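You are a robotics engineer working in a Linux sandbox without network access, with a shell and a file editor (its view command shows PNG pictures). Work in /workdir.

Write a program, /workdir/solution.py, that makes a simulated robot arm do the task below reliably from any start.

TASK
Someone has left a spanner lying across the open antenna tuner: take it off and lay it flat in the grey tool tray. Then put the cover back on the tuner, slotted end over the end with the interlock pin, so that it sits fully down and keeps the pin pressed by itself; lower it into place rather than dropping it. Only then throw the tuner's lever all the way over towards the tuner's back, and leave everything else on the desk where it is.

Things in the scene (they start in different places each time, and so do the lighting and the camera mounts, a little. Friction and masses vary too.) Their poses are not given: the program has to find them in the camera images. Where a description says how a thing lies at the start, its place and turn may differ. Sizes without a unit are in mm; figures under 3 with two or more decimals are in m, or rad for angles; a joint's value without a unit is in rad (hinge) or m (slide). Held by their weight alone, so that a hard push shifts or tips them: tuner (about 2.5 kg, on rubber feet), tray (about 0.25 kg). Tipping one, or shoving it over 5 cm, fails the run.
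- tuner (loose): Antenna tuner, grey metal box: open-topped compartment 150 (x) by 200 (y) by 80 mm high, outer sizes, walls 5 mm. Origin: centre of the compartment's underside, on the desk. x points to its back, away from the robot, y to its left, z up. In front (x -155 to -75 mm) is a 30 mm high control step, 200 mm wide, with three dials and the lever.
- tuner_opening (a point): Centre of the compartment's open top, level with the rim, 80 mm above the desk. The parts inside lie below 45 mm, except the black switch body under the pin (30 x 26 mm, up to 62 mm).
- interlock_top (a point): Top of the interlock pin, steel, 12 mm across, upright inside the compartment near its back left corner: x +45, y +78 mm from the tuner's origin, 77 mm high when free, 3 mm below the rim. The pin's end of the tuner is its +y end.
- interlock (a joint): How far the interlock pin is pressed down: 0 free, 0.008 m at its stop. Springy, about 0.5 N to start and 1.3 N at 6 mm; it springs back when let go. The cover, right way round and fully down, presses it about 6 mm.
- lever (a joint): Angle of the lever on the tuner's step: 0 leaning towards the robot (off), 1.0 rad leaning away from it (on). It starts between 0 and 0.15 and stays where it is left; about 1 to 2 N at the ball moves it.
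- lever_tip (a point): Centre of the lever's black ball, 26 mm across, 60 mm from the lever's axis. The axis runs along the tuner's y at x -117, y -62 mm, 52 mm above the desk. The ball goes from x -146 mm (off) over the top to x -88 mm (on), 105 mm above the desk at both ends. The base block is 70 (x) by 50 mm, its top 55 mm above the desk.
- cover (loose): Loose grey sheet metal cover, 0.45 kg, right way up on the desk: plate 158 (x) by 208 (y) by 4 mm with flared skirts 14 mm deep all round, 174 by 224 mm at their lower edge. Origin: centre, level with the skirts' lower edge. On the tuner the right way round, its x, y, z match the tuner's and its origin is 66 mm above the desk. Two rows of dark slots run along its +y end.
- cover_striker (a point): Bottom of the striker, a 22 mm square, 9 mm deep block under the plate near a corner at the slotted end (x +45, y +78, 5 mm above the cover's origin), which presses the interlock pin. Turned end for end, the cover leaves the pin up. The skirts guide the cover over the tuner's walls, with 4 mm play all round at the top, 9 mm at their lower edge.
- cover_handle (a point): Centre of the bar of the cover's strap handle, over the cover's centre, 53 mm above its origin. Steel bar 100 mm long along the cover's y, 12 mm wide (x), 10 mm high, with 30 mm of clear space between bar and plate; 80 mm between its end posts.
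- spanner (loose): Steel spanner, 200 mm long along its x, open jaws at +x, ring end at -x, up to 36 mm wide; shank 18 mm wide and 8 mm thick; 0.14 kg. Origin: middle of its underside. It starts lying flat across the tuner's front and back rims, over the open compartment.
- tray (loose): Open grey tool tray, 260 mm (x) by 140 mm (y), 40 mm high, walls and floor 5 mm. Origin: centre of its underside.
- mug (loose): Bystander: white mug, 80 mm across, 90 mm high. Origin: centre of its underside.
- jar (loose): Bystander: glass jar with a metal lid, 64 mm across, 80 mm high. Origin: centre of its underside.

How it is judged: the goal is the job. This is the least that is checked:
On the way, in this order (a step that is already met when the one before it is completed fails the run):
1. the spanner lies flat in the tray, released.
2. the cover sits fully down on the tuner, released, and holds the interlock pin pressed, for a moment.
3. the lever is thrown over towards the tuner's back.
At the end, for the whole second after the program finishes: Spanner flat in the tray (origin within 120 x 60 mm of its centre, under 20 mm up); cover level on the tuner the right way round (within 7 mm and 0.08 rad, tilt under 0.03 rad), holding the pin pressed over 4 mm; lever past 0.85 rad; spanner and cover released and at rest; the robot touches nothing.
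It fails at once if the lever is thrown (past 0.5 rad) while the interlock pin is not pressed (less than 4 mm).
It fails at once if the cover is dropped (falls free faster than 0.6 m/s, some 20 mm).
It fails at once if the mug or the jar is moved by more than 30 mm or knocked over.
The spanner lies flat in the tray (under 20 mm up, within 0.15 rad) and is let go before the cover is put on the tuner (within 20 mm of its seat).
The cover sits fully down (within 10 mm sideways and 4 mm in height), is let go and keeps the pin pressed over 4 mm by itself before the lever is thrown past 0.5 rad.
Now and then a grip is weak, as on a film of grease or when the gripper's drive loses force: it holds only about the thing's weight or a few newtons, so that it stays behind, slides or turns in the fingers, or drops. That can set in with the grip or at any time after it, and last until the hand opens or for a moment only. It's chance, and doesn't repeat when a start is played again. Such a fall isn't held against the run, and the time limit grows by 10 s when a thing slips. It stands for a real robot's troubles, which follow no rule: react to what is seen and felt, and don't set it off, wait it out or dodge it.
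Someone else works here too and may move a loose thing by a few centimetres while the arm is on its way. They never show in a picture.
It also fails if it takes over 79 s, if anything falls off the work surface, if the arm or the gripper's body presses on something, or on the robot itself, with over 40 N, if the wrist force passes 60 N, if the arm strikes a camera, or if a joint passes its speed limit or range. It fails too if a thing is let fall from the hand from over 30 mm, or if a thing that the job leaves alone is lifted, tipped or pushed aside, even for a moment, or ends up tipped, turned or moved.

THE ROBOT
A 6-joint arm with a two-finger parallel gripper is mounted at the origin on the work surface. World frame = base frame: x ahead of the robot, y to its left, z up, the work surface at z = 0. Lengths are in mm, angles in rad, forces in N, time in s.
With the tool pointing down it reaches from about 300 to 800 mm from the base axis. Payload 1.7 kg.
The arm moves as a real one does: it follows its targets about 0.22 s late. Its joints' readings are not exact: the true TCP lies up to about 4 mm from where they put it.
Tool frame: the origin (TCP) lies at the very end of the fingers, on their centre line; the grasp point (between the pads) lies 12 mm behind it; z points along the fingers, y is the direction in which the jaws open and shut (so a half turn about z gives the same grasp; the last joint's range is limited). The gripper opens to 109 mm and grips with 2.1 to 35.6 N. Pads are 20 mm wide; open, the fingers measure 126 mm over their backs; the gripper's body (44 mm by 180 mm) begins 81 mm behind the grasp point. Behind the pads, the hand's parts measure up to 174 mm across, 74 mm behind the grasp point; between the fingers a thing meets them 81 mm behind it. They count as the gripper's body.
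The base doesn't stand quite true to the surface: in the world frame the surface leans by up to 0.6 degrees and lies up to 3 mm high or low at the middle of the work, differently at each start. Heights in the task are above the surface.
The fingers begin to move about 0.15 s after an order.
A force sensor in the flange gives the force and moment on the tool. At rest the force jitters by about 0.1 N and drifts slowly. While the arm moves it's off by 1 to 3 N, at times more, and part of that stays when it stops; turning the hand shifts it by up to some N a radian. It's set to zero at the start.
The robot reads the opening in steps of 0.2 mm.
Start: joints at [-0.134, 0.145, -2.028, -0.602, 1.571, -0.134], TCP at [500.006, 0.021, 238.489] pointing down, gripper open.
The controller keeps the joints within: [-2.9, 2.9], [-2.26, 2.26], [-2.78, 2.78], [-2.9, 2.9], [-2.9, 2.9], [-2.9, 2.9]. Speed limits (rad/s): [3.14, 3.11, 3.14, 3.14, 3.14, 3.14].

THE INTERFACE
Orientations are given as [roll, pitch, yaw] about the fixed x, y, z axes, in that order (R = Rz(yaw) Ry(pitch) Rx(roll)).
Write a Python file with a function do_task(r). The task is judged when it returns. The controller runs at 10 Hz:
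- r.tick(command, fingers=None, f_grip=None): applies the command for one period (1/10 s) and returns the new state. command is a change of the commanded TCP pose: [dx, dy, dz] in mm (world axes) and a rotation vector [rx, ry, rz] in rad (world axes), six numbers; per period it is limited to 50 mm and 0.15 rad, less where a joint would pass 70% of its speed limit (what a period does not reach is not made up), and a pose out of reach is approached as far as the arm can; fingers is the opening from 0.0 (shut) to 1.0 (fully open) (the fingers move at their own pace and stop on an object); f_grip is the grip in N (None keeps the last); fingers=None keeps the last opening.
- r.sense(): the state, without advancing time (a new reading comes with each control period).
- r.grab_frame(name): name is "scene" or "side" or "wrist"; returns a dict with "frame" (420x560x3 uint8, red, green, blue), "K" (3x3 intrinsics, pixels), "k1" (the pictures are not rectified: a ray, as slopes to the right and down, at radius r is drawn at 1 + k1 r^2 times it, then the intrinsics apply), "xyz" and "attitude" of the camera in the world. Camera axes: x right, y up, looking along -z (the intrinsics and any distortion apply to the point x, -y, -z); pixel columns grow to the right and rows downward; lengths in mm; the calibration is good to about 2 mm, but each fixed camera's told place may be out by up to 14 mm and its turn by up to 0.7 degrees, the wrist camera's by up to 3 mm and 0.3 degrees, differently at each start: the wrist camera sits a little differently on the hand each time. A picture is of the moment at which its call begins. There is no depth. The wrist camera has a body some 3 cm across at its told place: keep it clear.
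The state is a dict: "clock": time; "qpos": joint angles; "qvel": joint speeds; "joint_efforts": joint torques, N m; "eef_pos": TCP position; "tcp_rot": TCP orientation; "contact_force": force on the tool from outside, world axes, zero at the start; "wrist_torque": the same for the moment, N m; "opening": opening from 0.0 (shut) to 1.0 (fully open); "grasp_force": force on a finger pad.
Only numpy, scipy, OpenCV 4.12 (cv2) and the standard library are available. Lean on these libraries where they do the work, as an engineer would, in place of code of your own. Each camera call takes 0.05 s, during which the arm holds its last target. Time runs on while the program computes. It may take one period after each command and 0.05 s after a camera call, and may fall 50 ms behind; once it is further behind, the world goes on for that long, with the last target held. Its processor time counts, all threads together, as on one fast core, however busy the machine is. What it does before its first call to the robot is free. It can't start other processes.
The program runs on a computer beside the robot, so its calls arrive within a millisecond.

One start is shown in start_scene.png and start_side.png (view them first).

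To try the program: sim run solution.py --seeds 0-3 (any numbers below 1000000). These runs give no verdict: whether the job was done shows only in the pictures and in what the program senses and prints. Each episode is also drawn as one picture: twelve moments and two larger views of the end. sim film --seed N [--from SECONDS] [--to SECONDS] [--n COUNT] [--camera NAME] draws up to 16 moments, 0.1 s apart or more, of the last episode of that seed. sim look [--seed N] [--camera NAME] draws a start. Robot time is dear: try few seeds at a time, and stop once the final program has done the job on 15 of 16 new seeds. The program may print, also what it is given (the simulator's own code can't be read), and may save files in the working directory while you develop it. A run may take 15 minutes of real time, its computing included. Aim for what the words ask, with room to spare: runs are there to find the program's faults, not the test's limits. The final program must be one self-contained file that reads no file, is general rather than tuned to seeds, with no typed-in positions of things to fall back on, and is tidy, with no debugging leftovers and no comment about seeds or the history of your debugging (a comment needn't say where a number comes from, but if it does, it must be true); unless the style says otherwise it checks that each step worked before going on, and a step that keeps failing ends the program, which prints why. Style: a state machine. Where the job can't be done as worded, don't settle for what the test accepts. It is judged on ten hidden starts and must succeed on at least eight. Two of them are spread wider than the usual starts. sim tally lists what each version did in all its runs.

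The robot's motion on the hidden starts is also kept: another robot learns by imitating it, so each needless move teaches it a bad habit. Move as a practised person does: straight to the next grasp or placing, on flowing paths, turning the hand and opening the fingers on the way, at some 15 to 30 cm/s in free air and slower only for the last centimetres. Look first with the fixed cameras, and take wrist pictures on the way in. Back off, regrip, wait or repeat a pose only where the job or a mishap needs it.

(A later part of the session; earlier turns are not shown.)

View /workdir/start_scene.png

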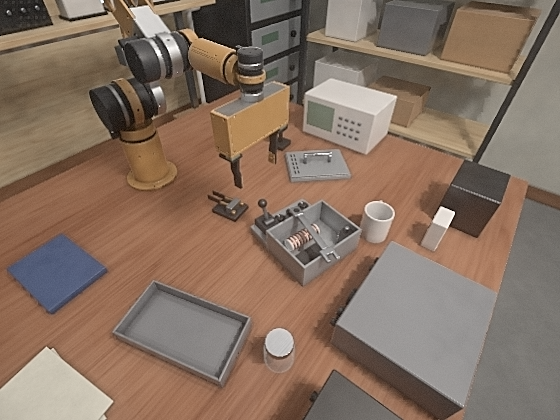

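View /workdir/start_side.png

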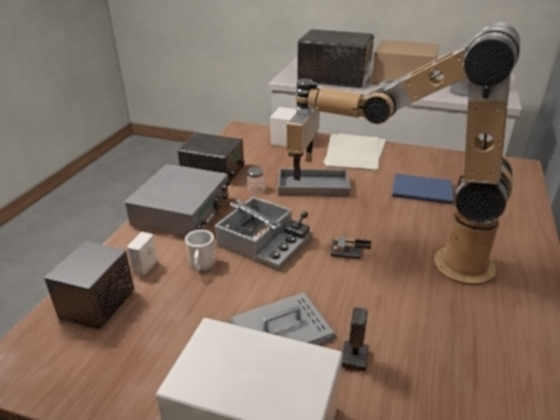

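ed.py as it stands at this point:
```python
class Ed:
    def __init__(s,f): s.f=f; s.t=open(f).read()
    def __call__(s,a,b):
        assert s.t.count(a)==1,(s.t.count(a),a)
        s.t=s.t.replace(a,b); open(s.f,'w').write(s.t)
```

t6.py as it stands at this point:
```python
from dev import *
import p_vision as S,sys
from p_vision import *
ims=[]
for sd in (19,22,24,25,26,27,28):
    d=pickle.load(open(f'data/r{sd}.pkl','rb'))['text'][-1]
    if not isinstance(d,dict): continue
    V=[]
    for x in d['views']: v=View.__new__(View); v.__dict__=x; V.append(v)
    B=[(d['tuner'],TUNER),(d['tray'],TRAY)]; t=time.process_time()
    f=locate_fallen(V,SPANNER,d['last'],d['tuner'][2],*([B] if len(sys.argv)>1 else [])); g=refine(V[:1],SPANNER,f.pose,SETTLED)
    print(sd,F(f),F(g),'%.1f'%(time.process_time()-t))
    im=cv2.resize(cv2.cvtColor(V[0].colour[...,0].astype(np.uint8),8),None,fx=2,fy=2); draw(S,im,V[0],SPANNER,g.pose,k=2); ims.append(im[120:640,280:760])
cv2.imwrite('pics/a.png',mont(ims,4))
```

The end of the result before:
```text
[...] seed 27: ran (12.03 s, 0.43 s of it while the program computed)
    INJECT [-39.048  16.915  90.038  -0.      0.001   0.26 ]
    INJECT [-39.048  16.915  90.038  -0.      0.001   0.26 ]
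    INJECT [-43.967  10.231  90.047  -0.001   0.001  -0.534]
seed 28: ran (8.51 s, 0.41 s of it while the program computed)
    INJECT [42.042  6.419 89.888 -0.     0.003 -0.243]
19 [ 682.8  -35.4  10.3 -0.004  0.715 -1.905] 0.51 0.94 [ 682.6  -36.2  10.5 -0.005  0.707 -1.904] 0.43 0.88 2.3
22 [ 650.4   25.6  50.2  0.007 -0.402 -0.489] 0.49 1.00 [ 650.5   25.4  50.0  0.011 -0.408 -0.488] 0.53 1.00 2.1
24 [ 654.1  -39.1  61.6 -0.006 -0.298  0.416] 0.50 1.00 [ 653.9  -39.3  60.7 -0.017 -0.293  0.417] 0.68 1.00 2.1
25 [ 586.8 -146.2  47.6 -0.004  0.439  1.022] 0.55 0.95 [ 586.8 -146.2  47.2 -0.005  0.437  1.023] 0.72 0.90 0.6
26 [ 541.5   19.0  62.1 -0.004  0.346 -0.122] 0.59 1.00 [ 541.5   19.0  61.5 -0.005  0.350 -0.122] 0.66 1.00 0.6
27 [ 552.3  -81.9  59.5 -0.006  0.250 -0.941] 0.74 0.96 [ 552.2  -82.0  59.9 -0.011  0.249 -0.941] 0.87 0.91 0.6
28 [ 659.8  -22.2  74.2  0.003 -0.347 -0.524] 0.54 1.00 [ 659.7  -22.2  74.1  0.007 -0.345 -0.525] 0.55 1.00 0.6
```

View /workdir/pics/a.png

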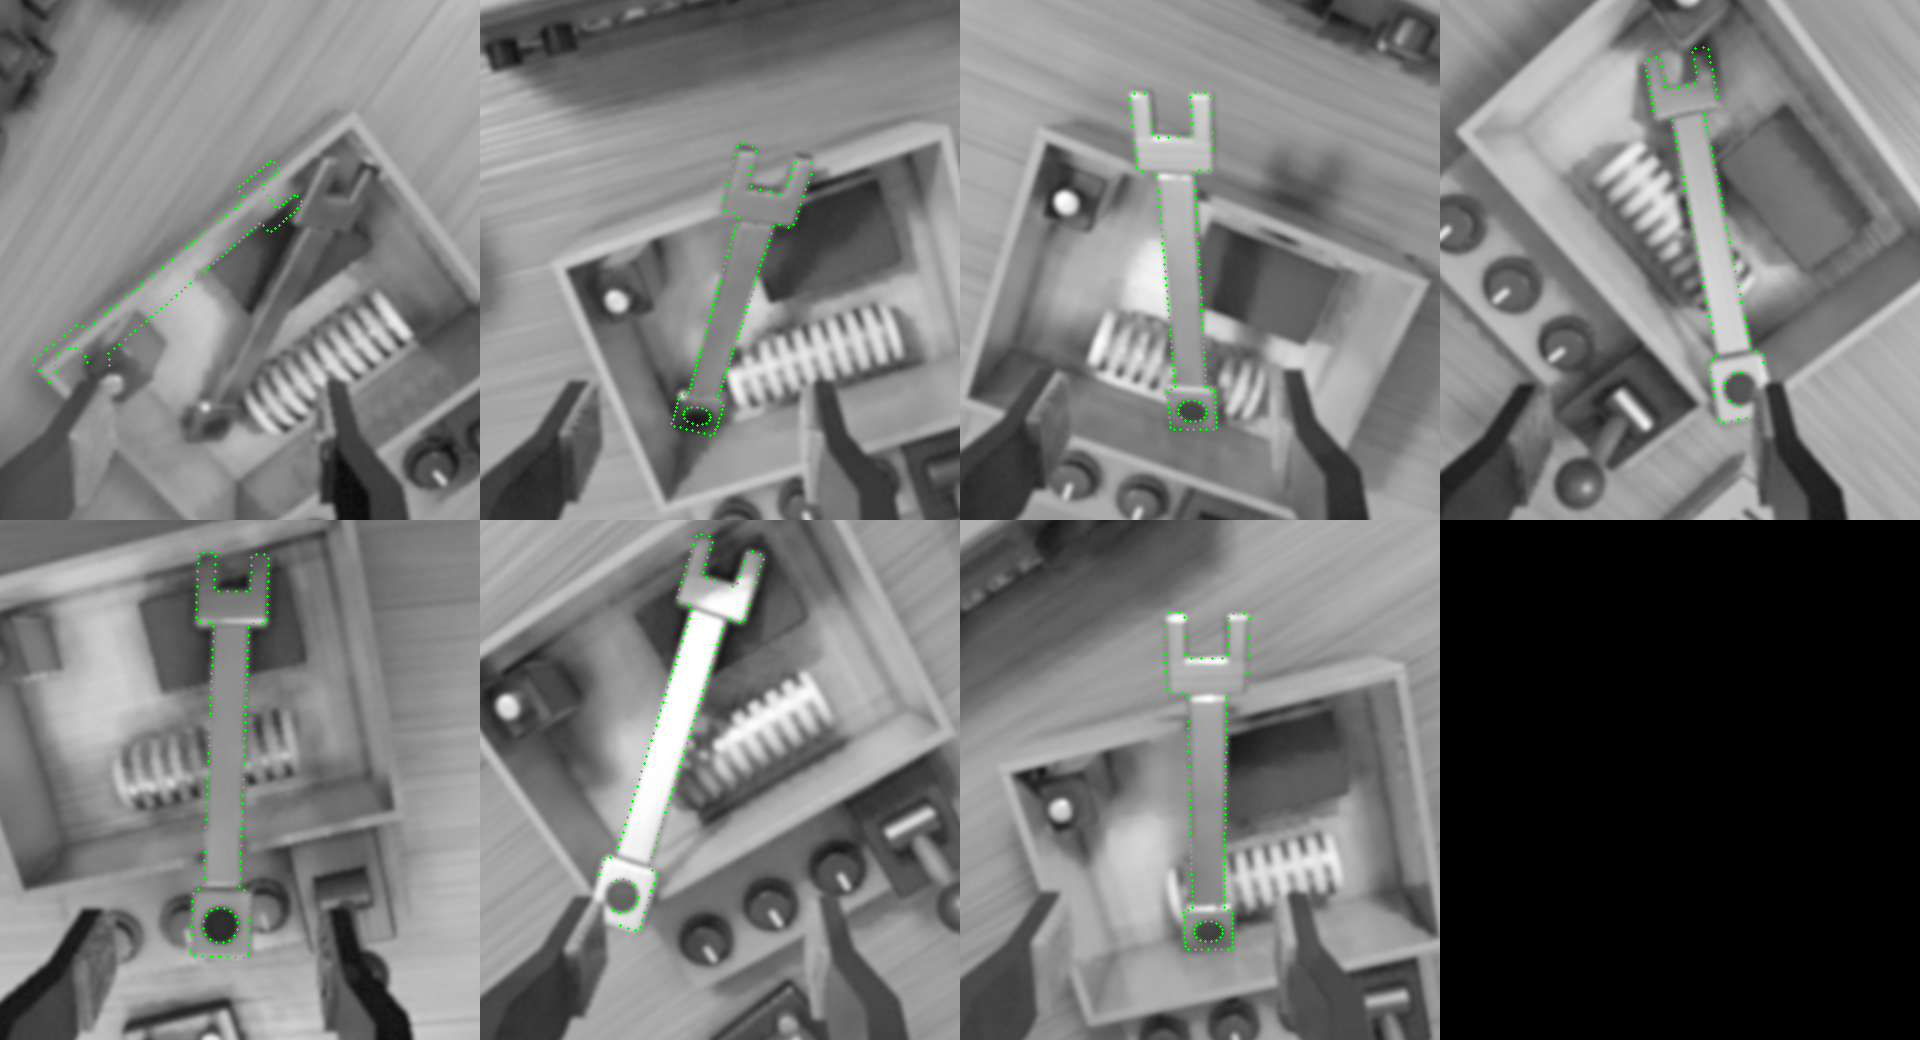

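```bash
cd /workdir; python3 - <<'E'
from ed import Ed
R=Ed('p_vision.py')
a=R.t.index("def locate_fallen"); b=R.t.index("def mount_error")
R(R.t[a:b],'''def without_edges(view, known):
    """A copy of the view in which the edges of the known (pose, model) pairs are blurred away."""
    mask = np.zeros(view.colour.shape[:2], np.float32)
    for pose, model in known:
        points = to_world(pose, model.edges[:, :3])
        for u, v in view.project(points[view.visible(points, [(pose, model.solids)])]):
            cv2.circle(mask, (round(u), round(v)), 6, 1.0, -1)
    mask = cv2.GaussianBlur(mask, (0, 0), 2)[..., None]
    rest = copy(view)
    rest.contrast = view.contrast + mask * (cv2.GaussianBlur(view.contrast, (0, 0), 6) - view.contrast)
    return rest


def locate_fallen(views, model, last, desk, known):
    """Find a thing that fell from the pose last, flat or propped up, among the known (pose, model) pairs.

    The views propose poses in turn, until together they bear one out. The first view counts double.
    """
    def leans(angle):
        if model is SPANNER:
            return [(0, angle), (0, -angle)]
        return [(angle * np.cos(a), angle * np.sin(a)) for a in np.arange(8) * np.pi / 4]

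    def worth(fit):
        """The fit's merit, unless it passes through the desk or a known thing."""
        points = to_world(fit.pose, model.edges[:, :3])
        for pose, other in known:
            local = to_local(pose, points)[:, None]
            if ((local > other.solids[:, 0]) & (local < other.solids[:, 1] - (0, 0, 8))).all(2).sum() > 3:
                return 0.0
        return merit(fit) * (points[:, Z].min() > desk - 12)

    lies = [(height, (0, 0)) for height in (0, 40, 66, 80)]
    lies += [(height, lean) for height, angle in ((25, 0.2), (70, 0.25), (45, 0.42), (65, 0.7))
             for lean in leans(angle)]
    swing, freedom, proposals = (np.pi, TIPPED, 6) if model is SPANNER else (1.2, TUMBLED, 2)
    yaws = last[YAW] + np.arange(-swing, swing, 0.08)
    blockers = [(pose, other.solids) for pose, other in known]
    found = [Fit(last, 0.0, 0.0)]
    for view, span in zip(views, (130, 220, 220)):
        fits, rest = [], without_edges(view, known)
        for height, lean in lies:
            poses = [np.r_[last[:2], desk + height, lean, yaw] for yaw in yaws]
            # A level thing may lie right on the known edges, as the cover does on the tuner.
            scores = match_scores(rest if any(lean) else view, model, poses, span, 4.0)
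            fits += [refine([view], model, pose, freedom) for _, pose in best_matches(*scores, poses, proposals)]
        for fit in sorted(fits, key=worth)[-8:]:
            for together in ([view], views[:1] + views, views[:1] + views):
                fit = refine(together, model, fit.pose, freedom, blockers)
            found.append(fit)
        if max(map(worth, found)) > 0.54:
            break
    return max(found, key=worth)


''')
R=Ed('p_job.py')
R('''            thing.pose = locate_fallen(views, thing.model, thing.pose, self.desk).pose
            if apart(thing.pose, self.arm.pose) < 90:
                break
        fit = refine(views[:1], thing.model, thing.pose, SETTLED)
        if merit(fit) < MIN_SUPPORT:
''','''            fit = locate_fallen(views, thing.model, thing.pose, self.desk,
                                [(self.tuner.pose, TUNER), (self.tray.pose, TRAY)])
            if merit(fit) < thing.min_support or apart(fit.pose, self.arm.pose) < 90:
                break
            thing.pose = fit.pose
        borne_out = merit(fit) > thing.min_support - 0.05
        fit = refine(views[:1], thing.model, fit.pose, SETTLED)
        if not borne_out or merit(fit) < thing.min_support:
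''')
R("grasp=None, width=None):","grasp=None, width=None, min_support=MIN_SUPPORT):")
R("self.name, self.model, self.freedom = name, model, freedom","self.name, self.model, self.freedom, self.min_support = name, model, freedom, min_support")
R('''        if merit(fit) < MIN_SUPPORT:
            self.misses''','''        if merit(fit) < self.min_support:
            self.misses''')
R("width=18)","width=18, min_support=0.42)")
R("        if merit(best) > MIN_SUPPORT:\n","        if merit(best) > 0.38:\n")
R("fit, trusted = swung, True","fit, trusted = swung, trusted or tilt(relative(load.pose, swung.pose)) > 0.15")
R("if merit(elsewhere) > merit(fit) + 0.06:","if merit(elsewhere) > merit(fit) + (0.06 if tilt(guess) < 0.1 else 0.2):")
E
python3 t6.py 1
```

View /workdir/pics/a.png

```text
19 [ 888.3 -194.5  62.0 -0.001  0.567 -1.643] 0.47 0.46 [ 888.3 -194.5  62.0 -0.001  0.567 -1.643] 0.00 0.00 2.7
22 [ 650.4   25.6  50.1  0.007 -0.402 -0.489] 0.55 0.90 [ 650.5   25.4  49.9  0.011 -0.408 -0.488] 0.52 1.00 0.8
24 [ 654.1  -39.1  61.5 -0.007 -0.298  0.416] 0.52 0.96 [ 653.9  -39.3  60.6 -0.018 -0.293  0.418] 0.68 1.00 2.6
25 [ 586.8 -146.2  47.5 -0.004  0.439  1.022] 0.60 0.87 [ 586.8 -146.3  47.1 -0.005  0.437  1.022] 0.72 0.90 0.8
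26 [ 541.7   19.0  62.3 -0.003  0.355 -0.122] 0.60 0.98 [ 541.7   18.9  61.8 -0.005  0.357 -0.122] 0.67 1.00 0.8
27 [ 552.3  -81.9  59.5 -0.006  0.247 -0.941] 0.76 0.94 [ 552.2  -81.9  59.9 -0.011  0.246 -0.941] 0.87 0.91 0.8
28 [ 659.8  -22.2  74.7  0.004 -0.348 -0.525] 0.57 0.95 [ 659.8  -22.2  74.7  0.007 -0.347 -0.523] 0.55 1.00 0.8
```

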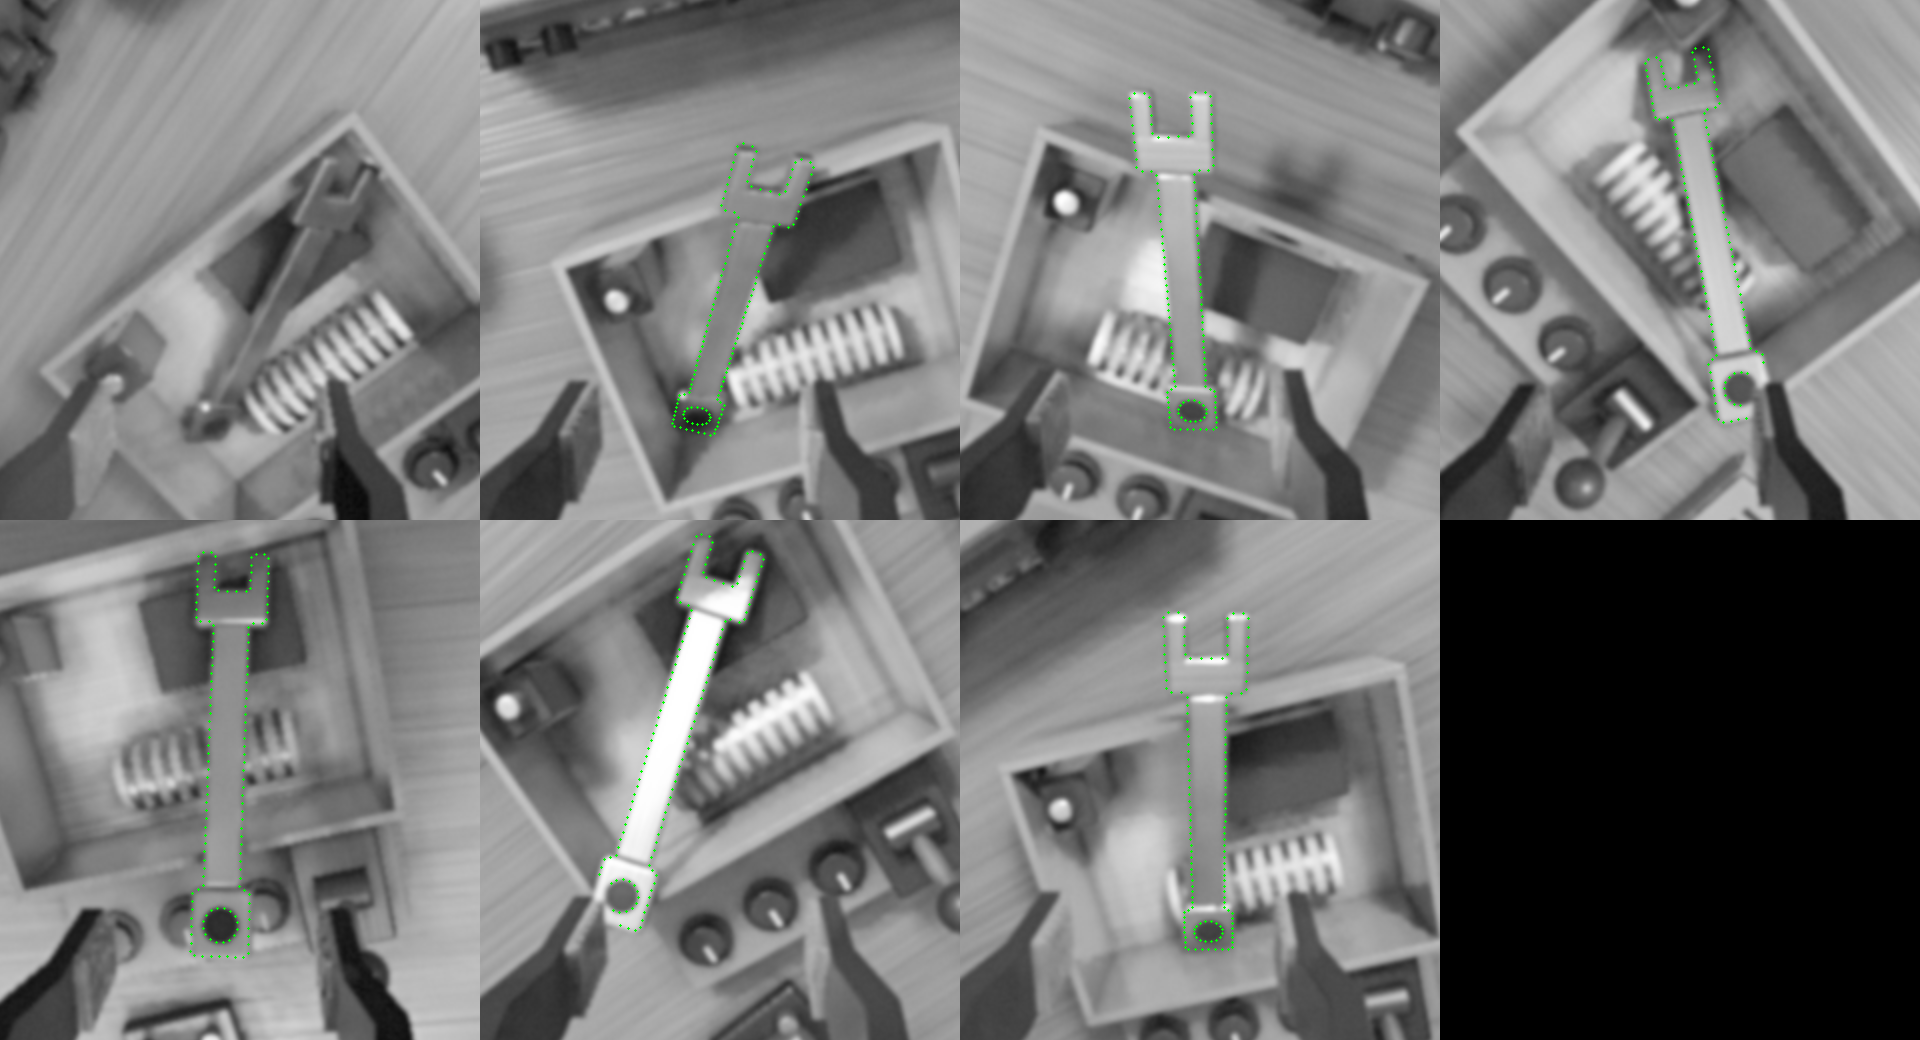

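```bash
cd /workdir; python3 - <<'E'
from ed import Ed
R=Ed('p_job.py')
R("if merit(fit) < thing.min_support or apart(fit.pose","if merit(fit) < MIN_SUPPORT or apart(fit.pose")
R('''            raise Setback(thing.name, "cannot be found")''','''            self.arm.move(self.arm.sent - level_pose((0, 0, 0), np.copysign(0.9, self.arm.sent[YAW])))
            self.finish()   # the next try looks from another side
            raise Setback(thing.name, "cannot be found")''')
R('''Follow the thing in a wrist picture, also if someone has moved it. Smaller changes than tolerance are ignored.''','''Follow the thing in a wrist picture, even if it was moved. Changes under tolerance are ignored.''')
E
cat p_vision.py p_arm.py p_job.py > solution.py; awk 'length>120{print FILENAME": "FNR}' solution.py; wc -l solution.py; cat p_job.py
```

```text
1129 solution.py


# ------------------------------------------------------------------- the job

GRIP = 35.0
FINGER_THICKNESS = 8.5
OPEN_GAP = 54.0         # clears the shank and the handle, and fits in the tray
NARROW_GAP = 34.0       # for a fallen spanner, which may lie close to a wall
CREEP_SPEED = 11.0
TOUCH_FORCE = 4.0
CLEAR_HEIGHT = 136.0    # above the lever, the seated cover's handle, the mug and the jar
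LOOK_HEIGHT = 230.0
SEAT_HEIGHT = 66.0
TRAY_FLOOR = 5.0
MOVED = 8.0             # a distant view must differ by this much to overrule a close one
PICTURE_EVERY = 3       # periods
ARRIVING = 0.35         # seconds before a travel ends, when the next stroke may blend in
MAX_SETBACKS = 4        # per thing


class Thing:
    """A loose thing and what is known of its pose."""

    def __init__(self, name, model, freedom=LEVEL, grasp=None, width=None, min_support=MIN_SUPPORT):
        self.name, self.model, self.freedom, self.min_support = name, model, freedom, min_support
        self.grasp, self.width = grasp, width   # the hand's pose on it, and the gap when gripped
        self.pose = self.rest = None
        self.misses = 0

    @property
    def blocker(self):
        return self.pose, self.model.solids

    @property
    def in_sight(self):
        return self.misses < 2

    def assume(self, pose):
        """Take the thing to rest at this pose, for the wrist camera to confirm."""
        self.pose, self.rest, self.misses = pose.copy(), pose[Z:YAW].copy(), 2

    def track(self, view, blockers, tolerance=0.0):
        """Follow the thing in a wrist picture, even if it was moved. Changes under tolerance are ignored."""
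        guess = np.r_[self.pose[:2], self.rest, self.pose[YAW]]
        fit = refine([view], self.model, guess, self.freedom, blockers)
        if fit.seen < MIN_SEEN:
            return
        elsewhere = locate(view, self.model, guess, 66, 0.4, self.freedom, blockers)
        if merit(elsewhere) > merit(fit) + (0.06 if tilt(guess) < 0.1 else 0.2):
            fit = elsewhere
        if self.model is COVER and slot_evidence(view, fit.pose) < -0.2:
            fit = refine([view], COVER, half_turn(fit.pose), self.freedom, blockers)
            self.rest[1:] *= -1
        if merit(fit) < self.min_support:
            self.misses += 1
            return
        self.misses = 0
        if displacement(fit.pose, self.pose) >= tolerance:
            self.pose = fit.pose


class Setback(Exception):
    """A step failed, and the named thing has to be looked for again."""

    def __init__(self, name, reason):
        super().__init__(f"the {name} {reason}")
        self.name = name


def wrist_allows(hand):
    """Whether the last joint can turn the hand this far, with room to spare."""
    return max(abs(hand[YAW]), abs(hand[YAW] - np.arctan2(hand[1], hand[0]))) < 2.45


def upright(hand):
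    """The hand pose without a lean too small to be more than noise."""
    return level_pose(hand[:3], hand[YAW]) if tilt(hand) < 0.05 else hand


class Job:
    """The state machine. A state is a method that returns the next state or raises a Setback."""

    def __init__(self, robot):
        self.robot, self.arm = robot, Arm(robot)
        self.tuner, self.tray = Thing("tuner", TUNER), Thing("tray", TRAY)
        self.spanner = Thing("spanner", SPANNER, SLIDING, grasp=up(-3), width=18, min_support=0.42)
        self.cover = Thing("cover", COVER, grasp=level_pose((0, 0, 40), np.pi / 2), width=12)
        self.corrections = {"scene": np.zeros(6), "side": np.zeros(6)}
        self.mount_error = np.zeros(3)
        self.load = None        # the thing in the hand
        self.held = None        # its pose relative to the hand
        self.taken_at = None    # the hand's pose when it took hold

    def run(self):
        recovery = {"spanner": self.find_spanner, "tray": self.find_tray, "cover": self.find_cover,
                    "tuner": self.find_tuner, "lever": self.find_cover, "grip": self.regrip,
                    "desk": self.survey_desk}
        setbacks, state = Counter(), self.survey_desk
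        while state:
            try:
                state = state()
            except Setback as setback:
                print(f"{state.__name__}: {setback}")
                self.arm.strokes = []
                setbacks[setback.name] += 1
                if setbacks[setback.name] > MAX_SETBACKS:
                    print(f"Giving up after {setbacks[setback.name]} tries: {setback}.")
                    self.withdraw()
                    return
                state = recovery[setback.name]
        print("Done: spanner in the tray, cover seated, lever thrown.")

    # States of the job

    def survey_desk(self):
        """Find everything, and correct the cameras' told places by the fingers and the tuner."""
        fixed = [self.look("scene"), self.look("side")]
        self.mount_error += mount_error(self.look("wrist"))
        wrist = self.look("wrist")
        rough = survey(fixed, TUNER, np.arange(-1.2, 1.21, 0.08)).pose
        rough = level_pose((*rough[:2], 0), rough[YAW])
        self.tuner.assume(rough)
        close = locate(wrist, TUNER, rough, 36, 0.1)
        if close.support > MIN_SUPPORT and close.seen > 0.2:
            self.tuner.pose = close.pose
            self.align_fixed_cameras(fixed)

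        tray = survey(fixed, TRAY, np.arange(0, np.pi, 0.08), [rough])
        cover = survey(fixed, COVER, np.arange(0, 2 * np.pi, 0.08), [rough, tray.pose])
        across = compose(self.tuner.pose, up(TUNER.top))
        spanner = locate(wrist, SPANNER, across, (36, 84), 0.8, SLIDING)
        if merit(spanner) < MIN_SUPPORT:
            spanner = locate(fixed[0], SPANNER, across, (36, 66), 0.8, SLIDING)
        for thing, fit in ((self.tray, tray), (self.cover, cover), (self.spanner, spanner)):
            if merit(fit) < 0.35:
                raise Setback("desk", f"shows no {thing.name}")
            thing.assume(fit.pose if thing is self.spanner else self.on_desk(fit.pose))
        return self.pick_spanner

    def pick_spanner(self):
        def watch():
            view = self.look("wrist")
            self.spanner.track(view, [self.tuner.blocker, self.tray.blocker] if fallen else [])
            self.tuner.track(view, [self.spanner.blocker], MOVED if fallen else 0)
            if not fallen:
                self.spanner.pose[Z] = self.spanner.rest[0] = self.desk + TUNER.top

        fallen = abs(self.spanner.pose[Z] - self.desk - TUNER.top) > 8 or tilt(self.spanner.pose) > 0.08
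        self.arm.set_fingers(NARROW_GAP if fallen else OPEN_GAP)
        self.pick(self.spanner, watch, lambda hand: 0.0, by_feel=fallen)
        return self.place_spanner

    def place_spanner(self):
        def options():
            lying = compose(self.tray.pose, up(TRAY_FLOOR))
            hands = [self.hand_for(pose) for pose in (lying, half_turn(lying))]
            return [hand + up(max(0.0, lying[Z] - hand[Z]) + 10 * np.sin(tilt(hand))) for hand in hands]

        def watch():
            view = self.look("wrist")
            self.track_load(view)
            self.tray.track(view, [self.spanner.blocker, self.tuner.blocker])

        aim = self.choose(options)
        self.approach(self.tray, lambda: aim() + up(52), watch, leave=28, arrive=45)
        touched = self.advance(aim(), 100, feel=6)
        if touched and self.arm.pose[Z] > aim()[Z] + 15:
            raise Setback("tray", "is in the spanner's way")
        self.release()
        lying = level_pose((*self.spanner.pose[:2], self.tray.pose[Z] + TRAY_FLOOR), self.spanner.pose[YAW])
        fit = locate(self.look("wrist"), SPANNER, lying, 6, 0.1, SLIDING)
        if fit.support < 0.3 or not self.in_tray(fit.pose):
            raise Setback("spanner", "is not seen lying flat in the tray")
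        return self.pick_cover

    def pick_cover(self):
        def watch():
            over_tuner = apart(self.arm.pose, self.tuner.pose) < 150
            if over_tuner or apart(self.arm.pose, self.cover.pose) < 260:
                view = self.look("wrist")
                self.cover.track(view, [self.tuner.blocker])
                if over_tuner:
                    self.tuner.track(view, [self.cover.blocker], MOVED)

        def later_turn(hand):
            return abs(compose(self.seat, relative(self.cover.pose, hand))[YAW] - hand[YAW])

        self.arm.set_fingers(OPEN_GAP)
        self.pick(self.cover, watch, later_turn)
        return self.place_cover

    def place_cover(self):
        def watch():
            wrist_turn, arriving = next(turns), self.arm.time_left < ARRIVING
            if wrist_turn or arriving:
                self.track_load(self.look("wrist"))
            if not wrist_turn or arriving:
                self.check_tuner_from_afar()

        def too_high():
            return self.arm.pose[Z] > self.hand_for(self.seat)[Z] + 7

        turns = cycle((True, False))
        self.approach(self.tuner, lambda: self.hand_for(self.seat) + up(24), watch,
                      leave=max(25, self.desk + 100 - self.lowest_point()), arrive=35)
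        touched = self.advance(self.hand_for(self.seat), 32, feel=5, force=TOUCH_FORCE + 2)
        if touched and too_high():
            self.track_load(self.look("wrist"))   # the cover may only have slid down in the fingers
            if too_high():
                raise Setback("tuner", "stops the cover above its seat")
        self.release()
        return self.check_cover

    def check_cover(self):
        """The pin is hidden now. It is pressed if the cover is level, fully down and the right way round."""
        view = self.look("wrist")
        fit = max((refine([view], COVER, guess, TUMBLED) for guess in (self.cover.pose, self.seat)), key=merit)
        if merit(fit) < MIN_SUPPORT or not self.is_seated(fit.pose) or slot_evidence(view, fit.pose) < 0:
            raise Setback("cover", "is not seen sitting fully down")
        self.cover.assume(fit.pose)
        self.track_control_step(view)
        return self.throw_lever

    def throw_lever(self):
        """Come down behind the ball with the fingers shut, and push until the lever's stop is felt."""
        def watch():
            view = self.look("wrist")
            self.cover.track(view, [])
            if displacement(self.cover.pose, self.tuner.pose) > MOVED:
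                self.tuner.pose = self.on_desk(self.cover.pose)
            self.track_control_step(view)
            if arm.pose[Z] > self.desk + CLEAR_HEIGHT - 8:
                arm.set_fingers(0, GRIP)

        def behind_ball(angle, clearance=0.0):
            offset = (BALL_RADIUS + FINGER_THICKNESS + clearance, 0, 8)
            return level_pose(to_world(self.tuner.pose, ball_centre(angle) - offset),
                              self.tuner.pose[YAW] + quarter_turn)

        arm = self.arm
        quarter_turn = np.copysign(np.pi / 2, arm.sent[YAW] - self.tuner.pose[YAW])
        self.approach(self.cover, lambda: behind_ball(0, 11) + up(32), watch, leave=26, arrive=0)
        if self.advance(behind_ball(0, 11), 120, force=2 * TOUCH_FORCE, blend=0.15):
            raise Setback("lever", "cannot be reached")

        backwards, end = rotation(self.tuner.pose)[:, 0], behind_ball(1)
        for speed in (100, 2 * CREEP_SPEED):   # a stiff spot on the way gets a second, slow push
            touched = self.advance(end, speed, backwards, feel=5, force=TOUCH_FORCE + 1, early_force=10)
            short = (end - arm.pose)[:3] @ backwards > 5
            if not short:
                break
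        arm.move(arm.goal - level_pose(8 * backwards, 0))
        self.step()
        arm.move(arm.goal + up(50), RISE_SPEED)
        self.finish()
        if short or not touched:
            raise Setback("lever", "was not felt to reach its stop")
        return None

    # States of recovery

    def regrip(self):
        """Open and close again on a load that has not been lifted yet."""
        load = self.load
        self.arm.move(self.taken_at)
        self.release()
        self.close_on(load)
        return self.place_cover if load is self.cover else self.place_spanner

    def find_spanner(self):
        self.find_again(self.spanner)
        return self.pick_cover if self.in_tray(self.spanner.pose) else self.pick_spanner

    def find_cover(self):
        view = self.find_again(self.cover)
        if slot_evidence(view, self.cover.pose) < -0.2:
            self.cover.assume(half_turn(self.cover.pose))
        return self.throw_lever if self.is_seated(self.cover.pose) else self.pick_cover

    def find_tray(self):
        self.rise_to(LOOK_HEIGHT)
        fit = survey([self.look("scene"), self.look("side")], TRAY, np.arange(0, np.pi, 0.08),
                     [self.tuner.pose, self.cover.pose])
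        self.tray.assume(self.on_desk(fit.pose))
        return self.place_spanner

    def find_tuner(self):
        self.rise_to(LOOK_HEIGHT - 40)
        self.check_tuner_from_afar(tolerance=0)
        return self.place_cover

    def withdraw(self):
        """Leave things safe after giving up: put any load back, and lift the hand clear."""
        with suppress(Setback):
            if self.load:
                self.rise_to(LOOK_HEIGHT)
                self.arm.arch(self.taken_at + up(30), 0, 0, self.arm.sent[Z])
                self.finish()
                self.advance(self.taken_at, 30, feel=10)
                self.release()
        self.rise_to(LOOK_HEIGHT)

    # What is where

    @property
    def desk(self):
        return self.tuner.pose[Z]

    @property
    def seat(self):
        return level_pose(self.tuner.pose[:3], self.tuner.pose[YAW]) + up(SEAT_HEIGHT)

    def on_desk(self, pose):
        return level_pose((*pose[:2], self.desk), pose[YAW])

    def hand_for(self, pose):
        """The hand pose that brings the load to this pose."""
        hand = upright(compose(pose, inverse(self.held)))
        hand[:3] += pose[:3] - to_world(hand, self.held[:3])
        return hand

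    def lowest_point(self):
        """Height of the fingertips or of the load's lowest point."""
        if not self.load:
            return self.arm.sent[Z]
        outline_below = self.load.model.edges[:, :3] * [1, 1, 0]
        return to_world(compose(self.arm.sent, self.held), outline_below)[:, Z].min()

    def in_tray(self, spanner):
        ends = to_local(self.tray.pose, to_world(spanner, [(-100, 0, 0), (100, 0, 0)]))
        return (abs(ends[:, :2]) < (128, 62)).all() and ends[:, Z].max() < 24

    def is_seated(self, cover):
        return (-7 < cover[Z] - self.seat[Z] < 4.5 and tilt(cover) < 0.045
                and abs(wrap(cover[YAW] - self.seat[YAW])) < 0.6 and apart(cover, self.seat) < 80)

    # Looking

    def look(self, camera):
        view = View(self.robot.grab_frame(camera), self.arm.state)
        if camera == "wrist":
            view.correct(level_pose(rotation(view.tool) @ self.mount_error, 0))
        else:
            view.correct(self.corrections[camera])
        return view

    def align_fixed_cameras(self, views):
        """Correct the fixed cameras so that they see the tuner where the wrist camera does."""
        for name, view in zip(("scene", "side"), views):
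            seen = locate(view, TUNER, self.tuner.pose, 54, 0.05, SLIDING)
            correction = compose(self.on_desk(self.tuner.pose), inverse(self.on_desk(seen.pose)))
            self.corrections[name] = compose(correction, self.corrections[name])
            view.correct(correction)

    def check_tuner_from_afar(self, tolerance=MOVED):
        """Notice with the fixed cameras if the tuner moves while the cover hides it from the wrist."""
        def agrees(fit):
            return displacement(fit.pose, self.tuner.pose) < tolerance

        views, fits, blockers = [], [], [self.cover.blocker]
        for camera in ("scene", "side") if self.cover.pose[1] > self.tuner.pose[1] else ("side", "scene"):
            views.append(self.look(camera))
            fits.append(locate(views[-1], TUNER, self.tuner.pose, 66, 0.35, SLIDING, blockers))
            if agrees(fits[-1]):
                self.tuner.misses = 0
                return
        unmoved = refine(views, TUNER, self.tuner.pose, SLIDING, blockers)
        best = max([unmoved] + [refine(views, TUNER, fit.pose, SLIDING, blockers) for fit in fits], key=merit)
        if merit(best) > 0.38:
            self.tuner.misses = 0
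            if not agrees(best):
                self.tuner.pose = best.pose

    def track_control_step(self, view):
        """Trim the tuner's pose by its step and dials, which show beside the cover."""
        fit = refine([view], TUNER, self.tuner.pose, NUDGED, [(self.cover.pose, COVER_ENVELOPE)])
        if fit.support > 0.6 and fit.seen > 0.1:
            self.tuner.pose = fit.pose

    def track_load(self, view):
        """See how the load sits in the fingers, where it may slide and swing about the pads."""
        hand, load = self.arm.pose, self.load
        # With one end out of sight, the spanner shows a clear swing but not its exact pose.
        freedom, slides = (IN_HAND, (0, 6, 12)) if load is self.cover else (SLIDING, (0,))
        fit = refine([view], load.model, load.pose, freedom)
        trusted = load is self.cover
        if fit.support < 0.6:
            poses = [compose(hand, compose(np.array([0, 0, -slide, 0, swing, 0]), self.held))
                     for swing in np.linspace(-0.6, 0.6, 13) for slide in slides]
            swung = max((refine([view], load.model, pose, freedom) for pose in poses), key=merit)
            if merit(swung) > merit(fit) + 0.15:
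                fit, trusted = swung, trusted or tilt(relative(load.pose, swung.pose)) > 0.15
        if trusted and merit(fit) > MIN_SUPPORT:
            self.held, load.pose = relative(hand, fit.pose), fit.pose

    def find_again(self, thing):
        """Find a thing that stayed behind or, from higher up, one that fell or was moved."""
        self.arm.set_fingers(OPEN_GAP)
        self.finish(settle=3)
        view = self.look("wrist")
        taken_at, self.taken_at = self.taken_at, None
        if taken_at is not None and apart(thing.pose, taken_at) < 20:
            before = np.r_[thing.pose[:2], thing.rest, thing.pose[YAW]]
            stayed = locate(view, thing.model, before, 21, 0.15, thing.freedom)
            if merit(stayed) > 0.57:
                thing.assume(stayed.pose)
                return view

        for _ in range(2):
            self.rise_to(LOOK_HEIGHT, over=thing.pose)
            views = [self.look(camera) for camera in ("wrist", "scene", "side")]
            fit = locate_fallen(views, thing.model, thing.pose, self.desk,
                                [(self.tuner.pose, TUNER), (self.tray.pose, TRAY)])
            if merit(fit) < MIN_SUPPORT or apart(fit.pose, self.arm.pose) < 90:
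                break
            thing.pose = fit.pose
        borne_out = merit(fit) > thing.min_support - 0.05
        fit = refine(views[:1], thing.model, fit.pose, SETTLED)
        if not borne_out or merit(fit) < thing.min_support:
            self.arm.move(self.arm.sent - level_pose((0, 0, 0), np.copysign(0.9, self.arm.sent[YAW])))
            self.finish()   # the next try looks from another side
            raise Setback(thing.name, "cannot be found")
        if thing is self.spanner:
            fit.pose[ROLL] = 0
            fit.pose[PITCH] *= abs(fit.pose[PITCH]) > 0.08
        thing.assume(fit.pose)
        if tilt(fit.pose) > 1.1:
            raise Setback(thing.name, "stands too steeply to be grasped")
        for other in (self.tuner, self.tray):
            other.track(views[0], [thing.blocker], MOVED)
        return views[0]

    # Moving

    def step(self):
        """Run one period, feeling whether the load is still firmly in the fingers."""
        arm = self.arm
        arm.step()
        if not self.load:
            return
        squeeze = arm.state["grasp_force"]
        if squeeze > 0.3 and arm.gap > 3:
            self.load.pose = compose(arm.pose, self.held)
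        elif arm.gap < self.load.width - 4:
            lost, self.load = self.load, None
            arm.set_fingers(OPEN_GAP)
            arm.halt((0, 0, 15))
            raise Setback(lost.name, "slipped out of the fingers")
        if squeeze < GRIP / 2 and np.linalg.norm((arm.sent - self.taken_at)[:3]) < 8:
            arm.set_fingers(OPEN_GAP)
            arm.halt((0, 0, 0))
            raise Setback("grip", f"on the {self.load.name} went weak")

    def finish(self, settle=1):
        while self.arm.strokes:
            self.step()
        for _ in range(settle):
            self.step()

    def rise_to(self, height, over=None):
        sent = self.arm.sent
        goal = sent.copy() if over is None else level_pose(over[:3], sent[YAW])
        goal[Z] = self.desk + height
        self.arm.arch(goal, 0, self.desk + CLEAR_HEIGHT, goal[Z])
        self.finish(settle=2)

    def choose(self, options, later_turn=lambda hand: 0.0):
        """Settle on the hand pose that needs least turning. Returns a function that gives it afresh."""
        first = min(options(), key=lambda hand: (not wrist_allows(hand),
                                                 abs(hand[YAW] - self.arm.sent[YAW]) + 2 * later_turn(hand)))
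        return lambda: min(options(), key=lambda hand: abs(hand[YAW] - first[YAW]))

    def approach(self, thing, aim, watch, leave, arrive):
        """Travel to aim(), steering by watch(), and return still moving once the hand is lined up.

        The first leave and last arrive millimetres are vertical; the rest clears everything on the desk.
        """
        arm, goal = self.arm, aim()
        if apart(goal, arm.sent) < 60 and abs(goal - arm.sent)[3:].max() < 0.3 and not self.load:
            arm.move(goal, RISE_SPEED)
        else:
            height = self.desk + CLEAR_HEIGHT + max(0.0, arm.sent[Z] - self.lowest_point())
            arm.arch(goal, height if self.load else height + 10, min(height, arm.sent[Z] + leave), goal[Z] + arrive)
        patience = 5
        for period in range(1, 120):
            self.step()
            arriving = arm.time_left < ARRIVING
            if arriving or (period % PICTURE_EVERY == 0 and arm.time_left > ARRIVING + PERIOD):
                watch()
                change = aim() - arm.goal
                arm.move(aim())
                if arriving and np.linalg.norm(change[:3]) + 100 * abs(change[YAW]) < 5:
                    if thing.misses == 0 or patience == 0:
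                        break
                    patience -= 1   # pictures get sharper as the hand slows
        if not thing.in_sight:
            raise Setback(thing.name, "does not lie as expected")

    def advance(self, goal, speed, direction=(0, 0, -1), feel=0.0, creep=CREEP_SPEED,
                force=TOUCH_FORCE, early_force=6.0, blend=0.0):
        """Move to the goal, but stop at a touch and return whether there was one.

        With feel, the hand creeps from that far before the goal to a little beyond it.
        """
        arm, along = self.arm, level_pose(direction, 0)
        free_force = np.median(arm.forces, axis=0)
        arm.move(goal - feel * along, speed, 0.35)
        creep_to = goal + (feel + 5) * along if feel else None
        while arm.time_left > blend:
            if creep_to is not None and arm.time_left < 0.25:
                arm.move(creep_to, creep, 0.2)
                creep_to = None
            self.step()
            near = (goal - arm.pose) @ along < feel + 2
            if (free_force - arm.forces[-1]) @ direction > (force if near else max(force, early_force)):
                arm.halt(-1.5 * along[:3])
                return True
        return False

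    def pick(self, thing, watch, later_turn, by_feel=False):
        """Approach a thing along its own vertical and close on it."""
        def options():
            hand = upright(compose(thing.pose, thing.grasp))
            return hand, half_turn(hand)

        arm, aim = self.arm, self.choose(options, later_turn)
        self.approach(thing, lambda: compose(aim(), up(32)), watch, leave=60,
                      arrive=max(20, self.desk + 80 - aim()[Z]))
        goal = aim()
        inwards = -rotation(goal)[:, Z]
        if by_feel:
            touched = self.advance(compose(goal, up(6)), 40, inwards, feel=4, creep=CREEP_SPEED / 2)
        else:
            touched = self.advance(goal, 60, inwards, force=TOUCH_FORCE + 1)
        if touched and (goal - arm.pose)[:3] @ inwards > 11:
            raise Setback(thing.name, "cannot be reached by the fingers")
        self.close_on(thing)

    def close_on(self, thing):
        arm = self.arm
        arm.set_fingers(0, GRIP)
        for period in range(15):
            gap = arm.gap
            self.step()
            if period >= 3 and abs(arm.gap - gap) < 0.5:
                break
        self.taken_at = arm.pose
        if abs(arm.gap - thing.width) > 4:
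            raise Setback(thing.name, "is not between the fingers")
        if thing is self.cover:
            thing.track(self.look("wrist"), [])
            if apart(compose(thing.pose, thing.grasp), arm.pose) > 15:
                raise Setback(thing.name, "is gripped off its middle")
        # Closing has centred the thing between the pads and squared it to them.
        self.load, self.held = thing, relative(arm.pose, thing.pose)
        self.held[1] = 0
        self.held[YAW] -= wrap(self.held[YAW], np.pi / 2)

    def release(self):
        load, self.load = self.load, None
        self.arm.set_fingers(OPEN_GAP)
        for _ in range(10):
            self.step()
            if self.arm.gap > load.width + 10:
                return
        raise Setback(load.name, "was not let go")


def do_task(r):
    Job(r).run()
```

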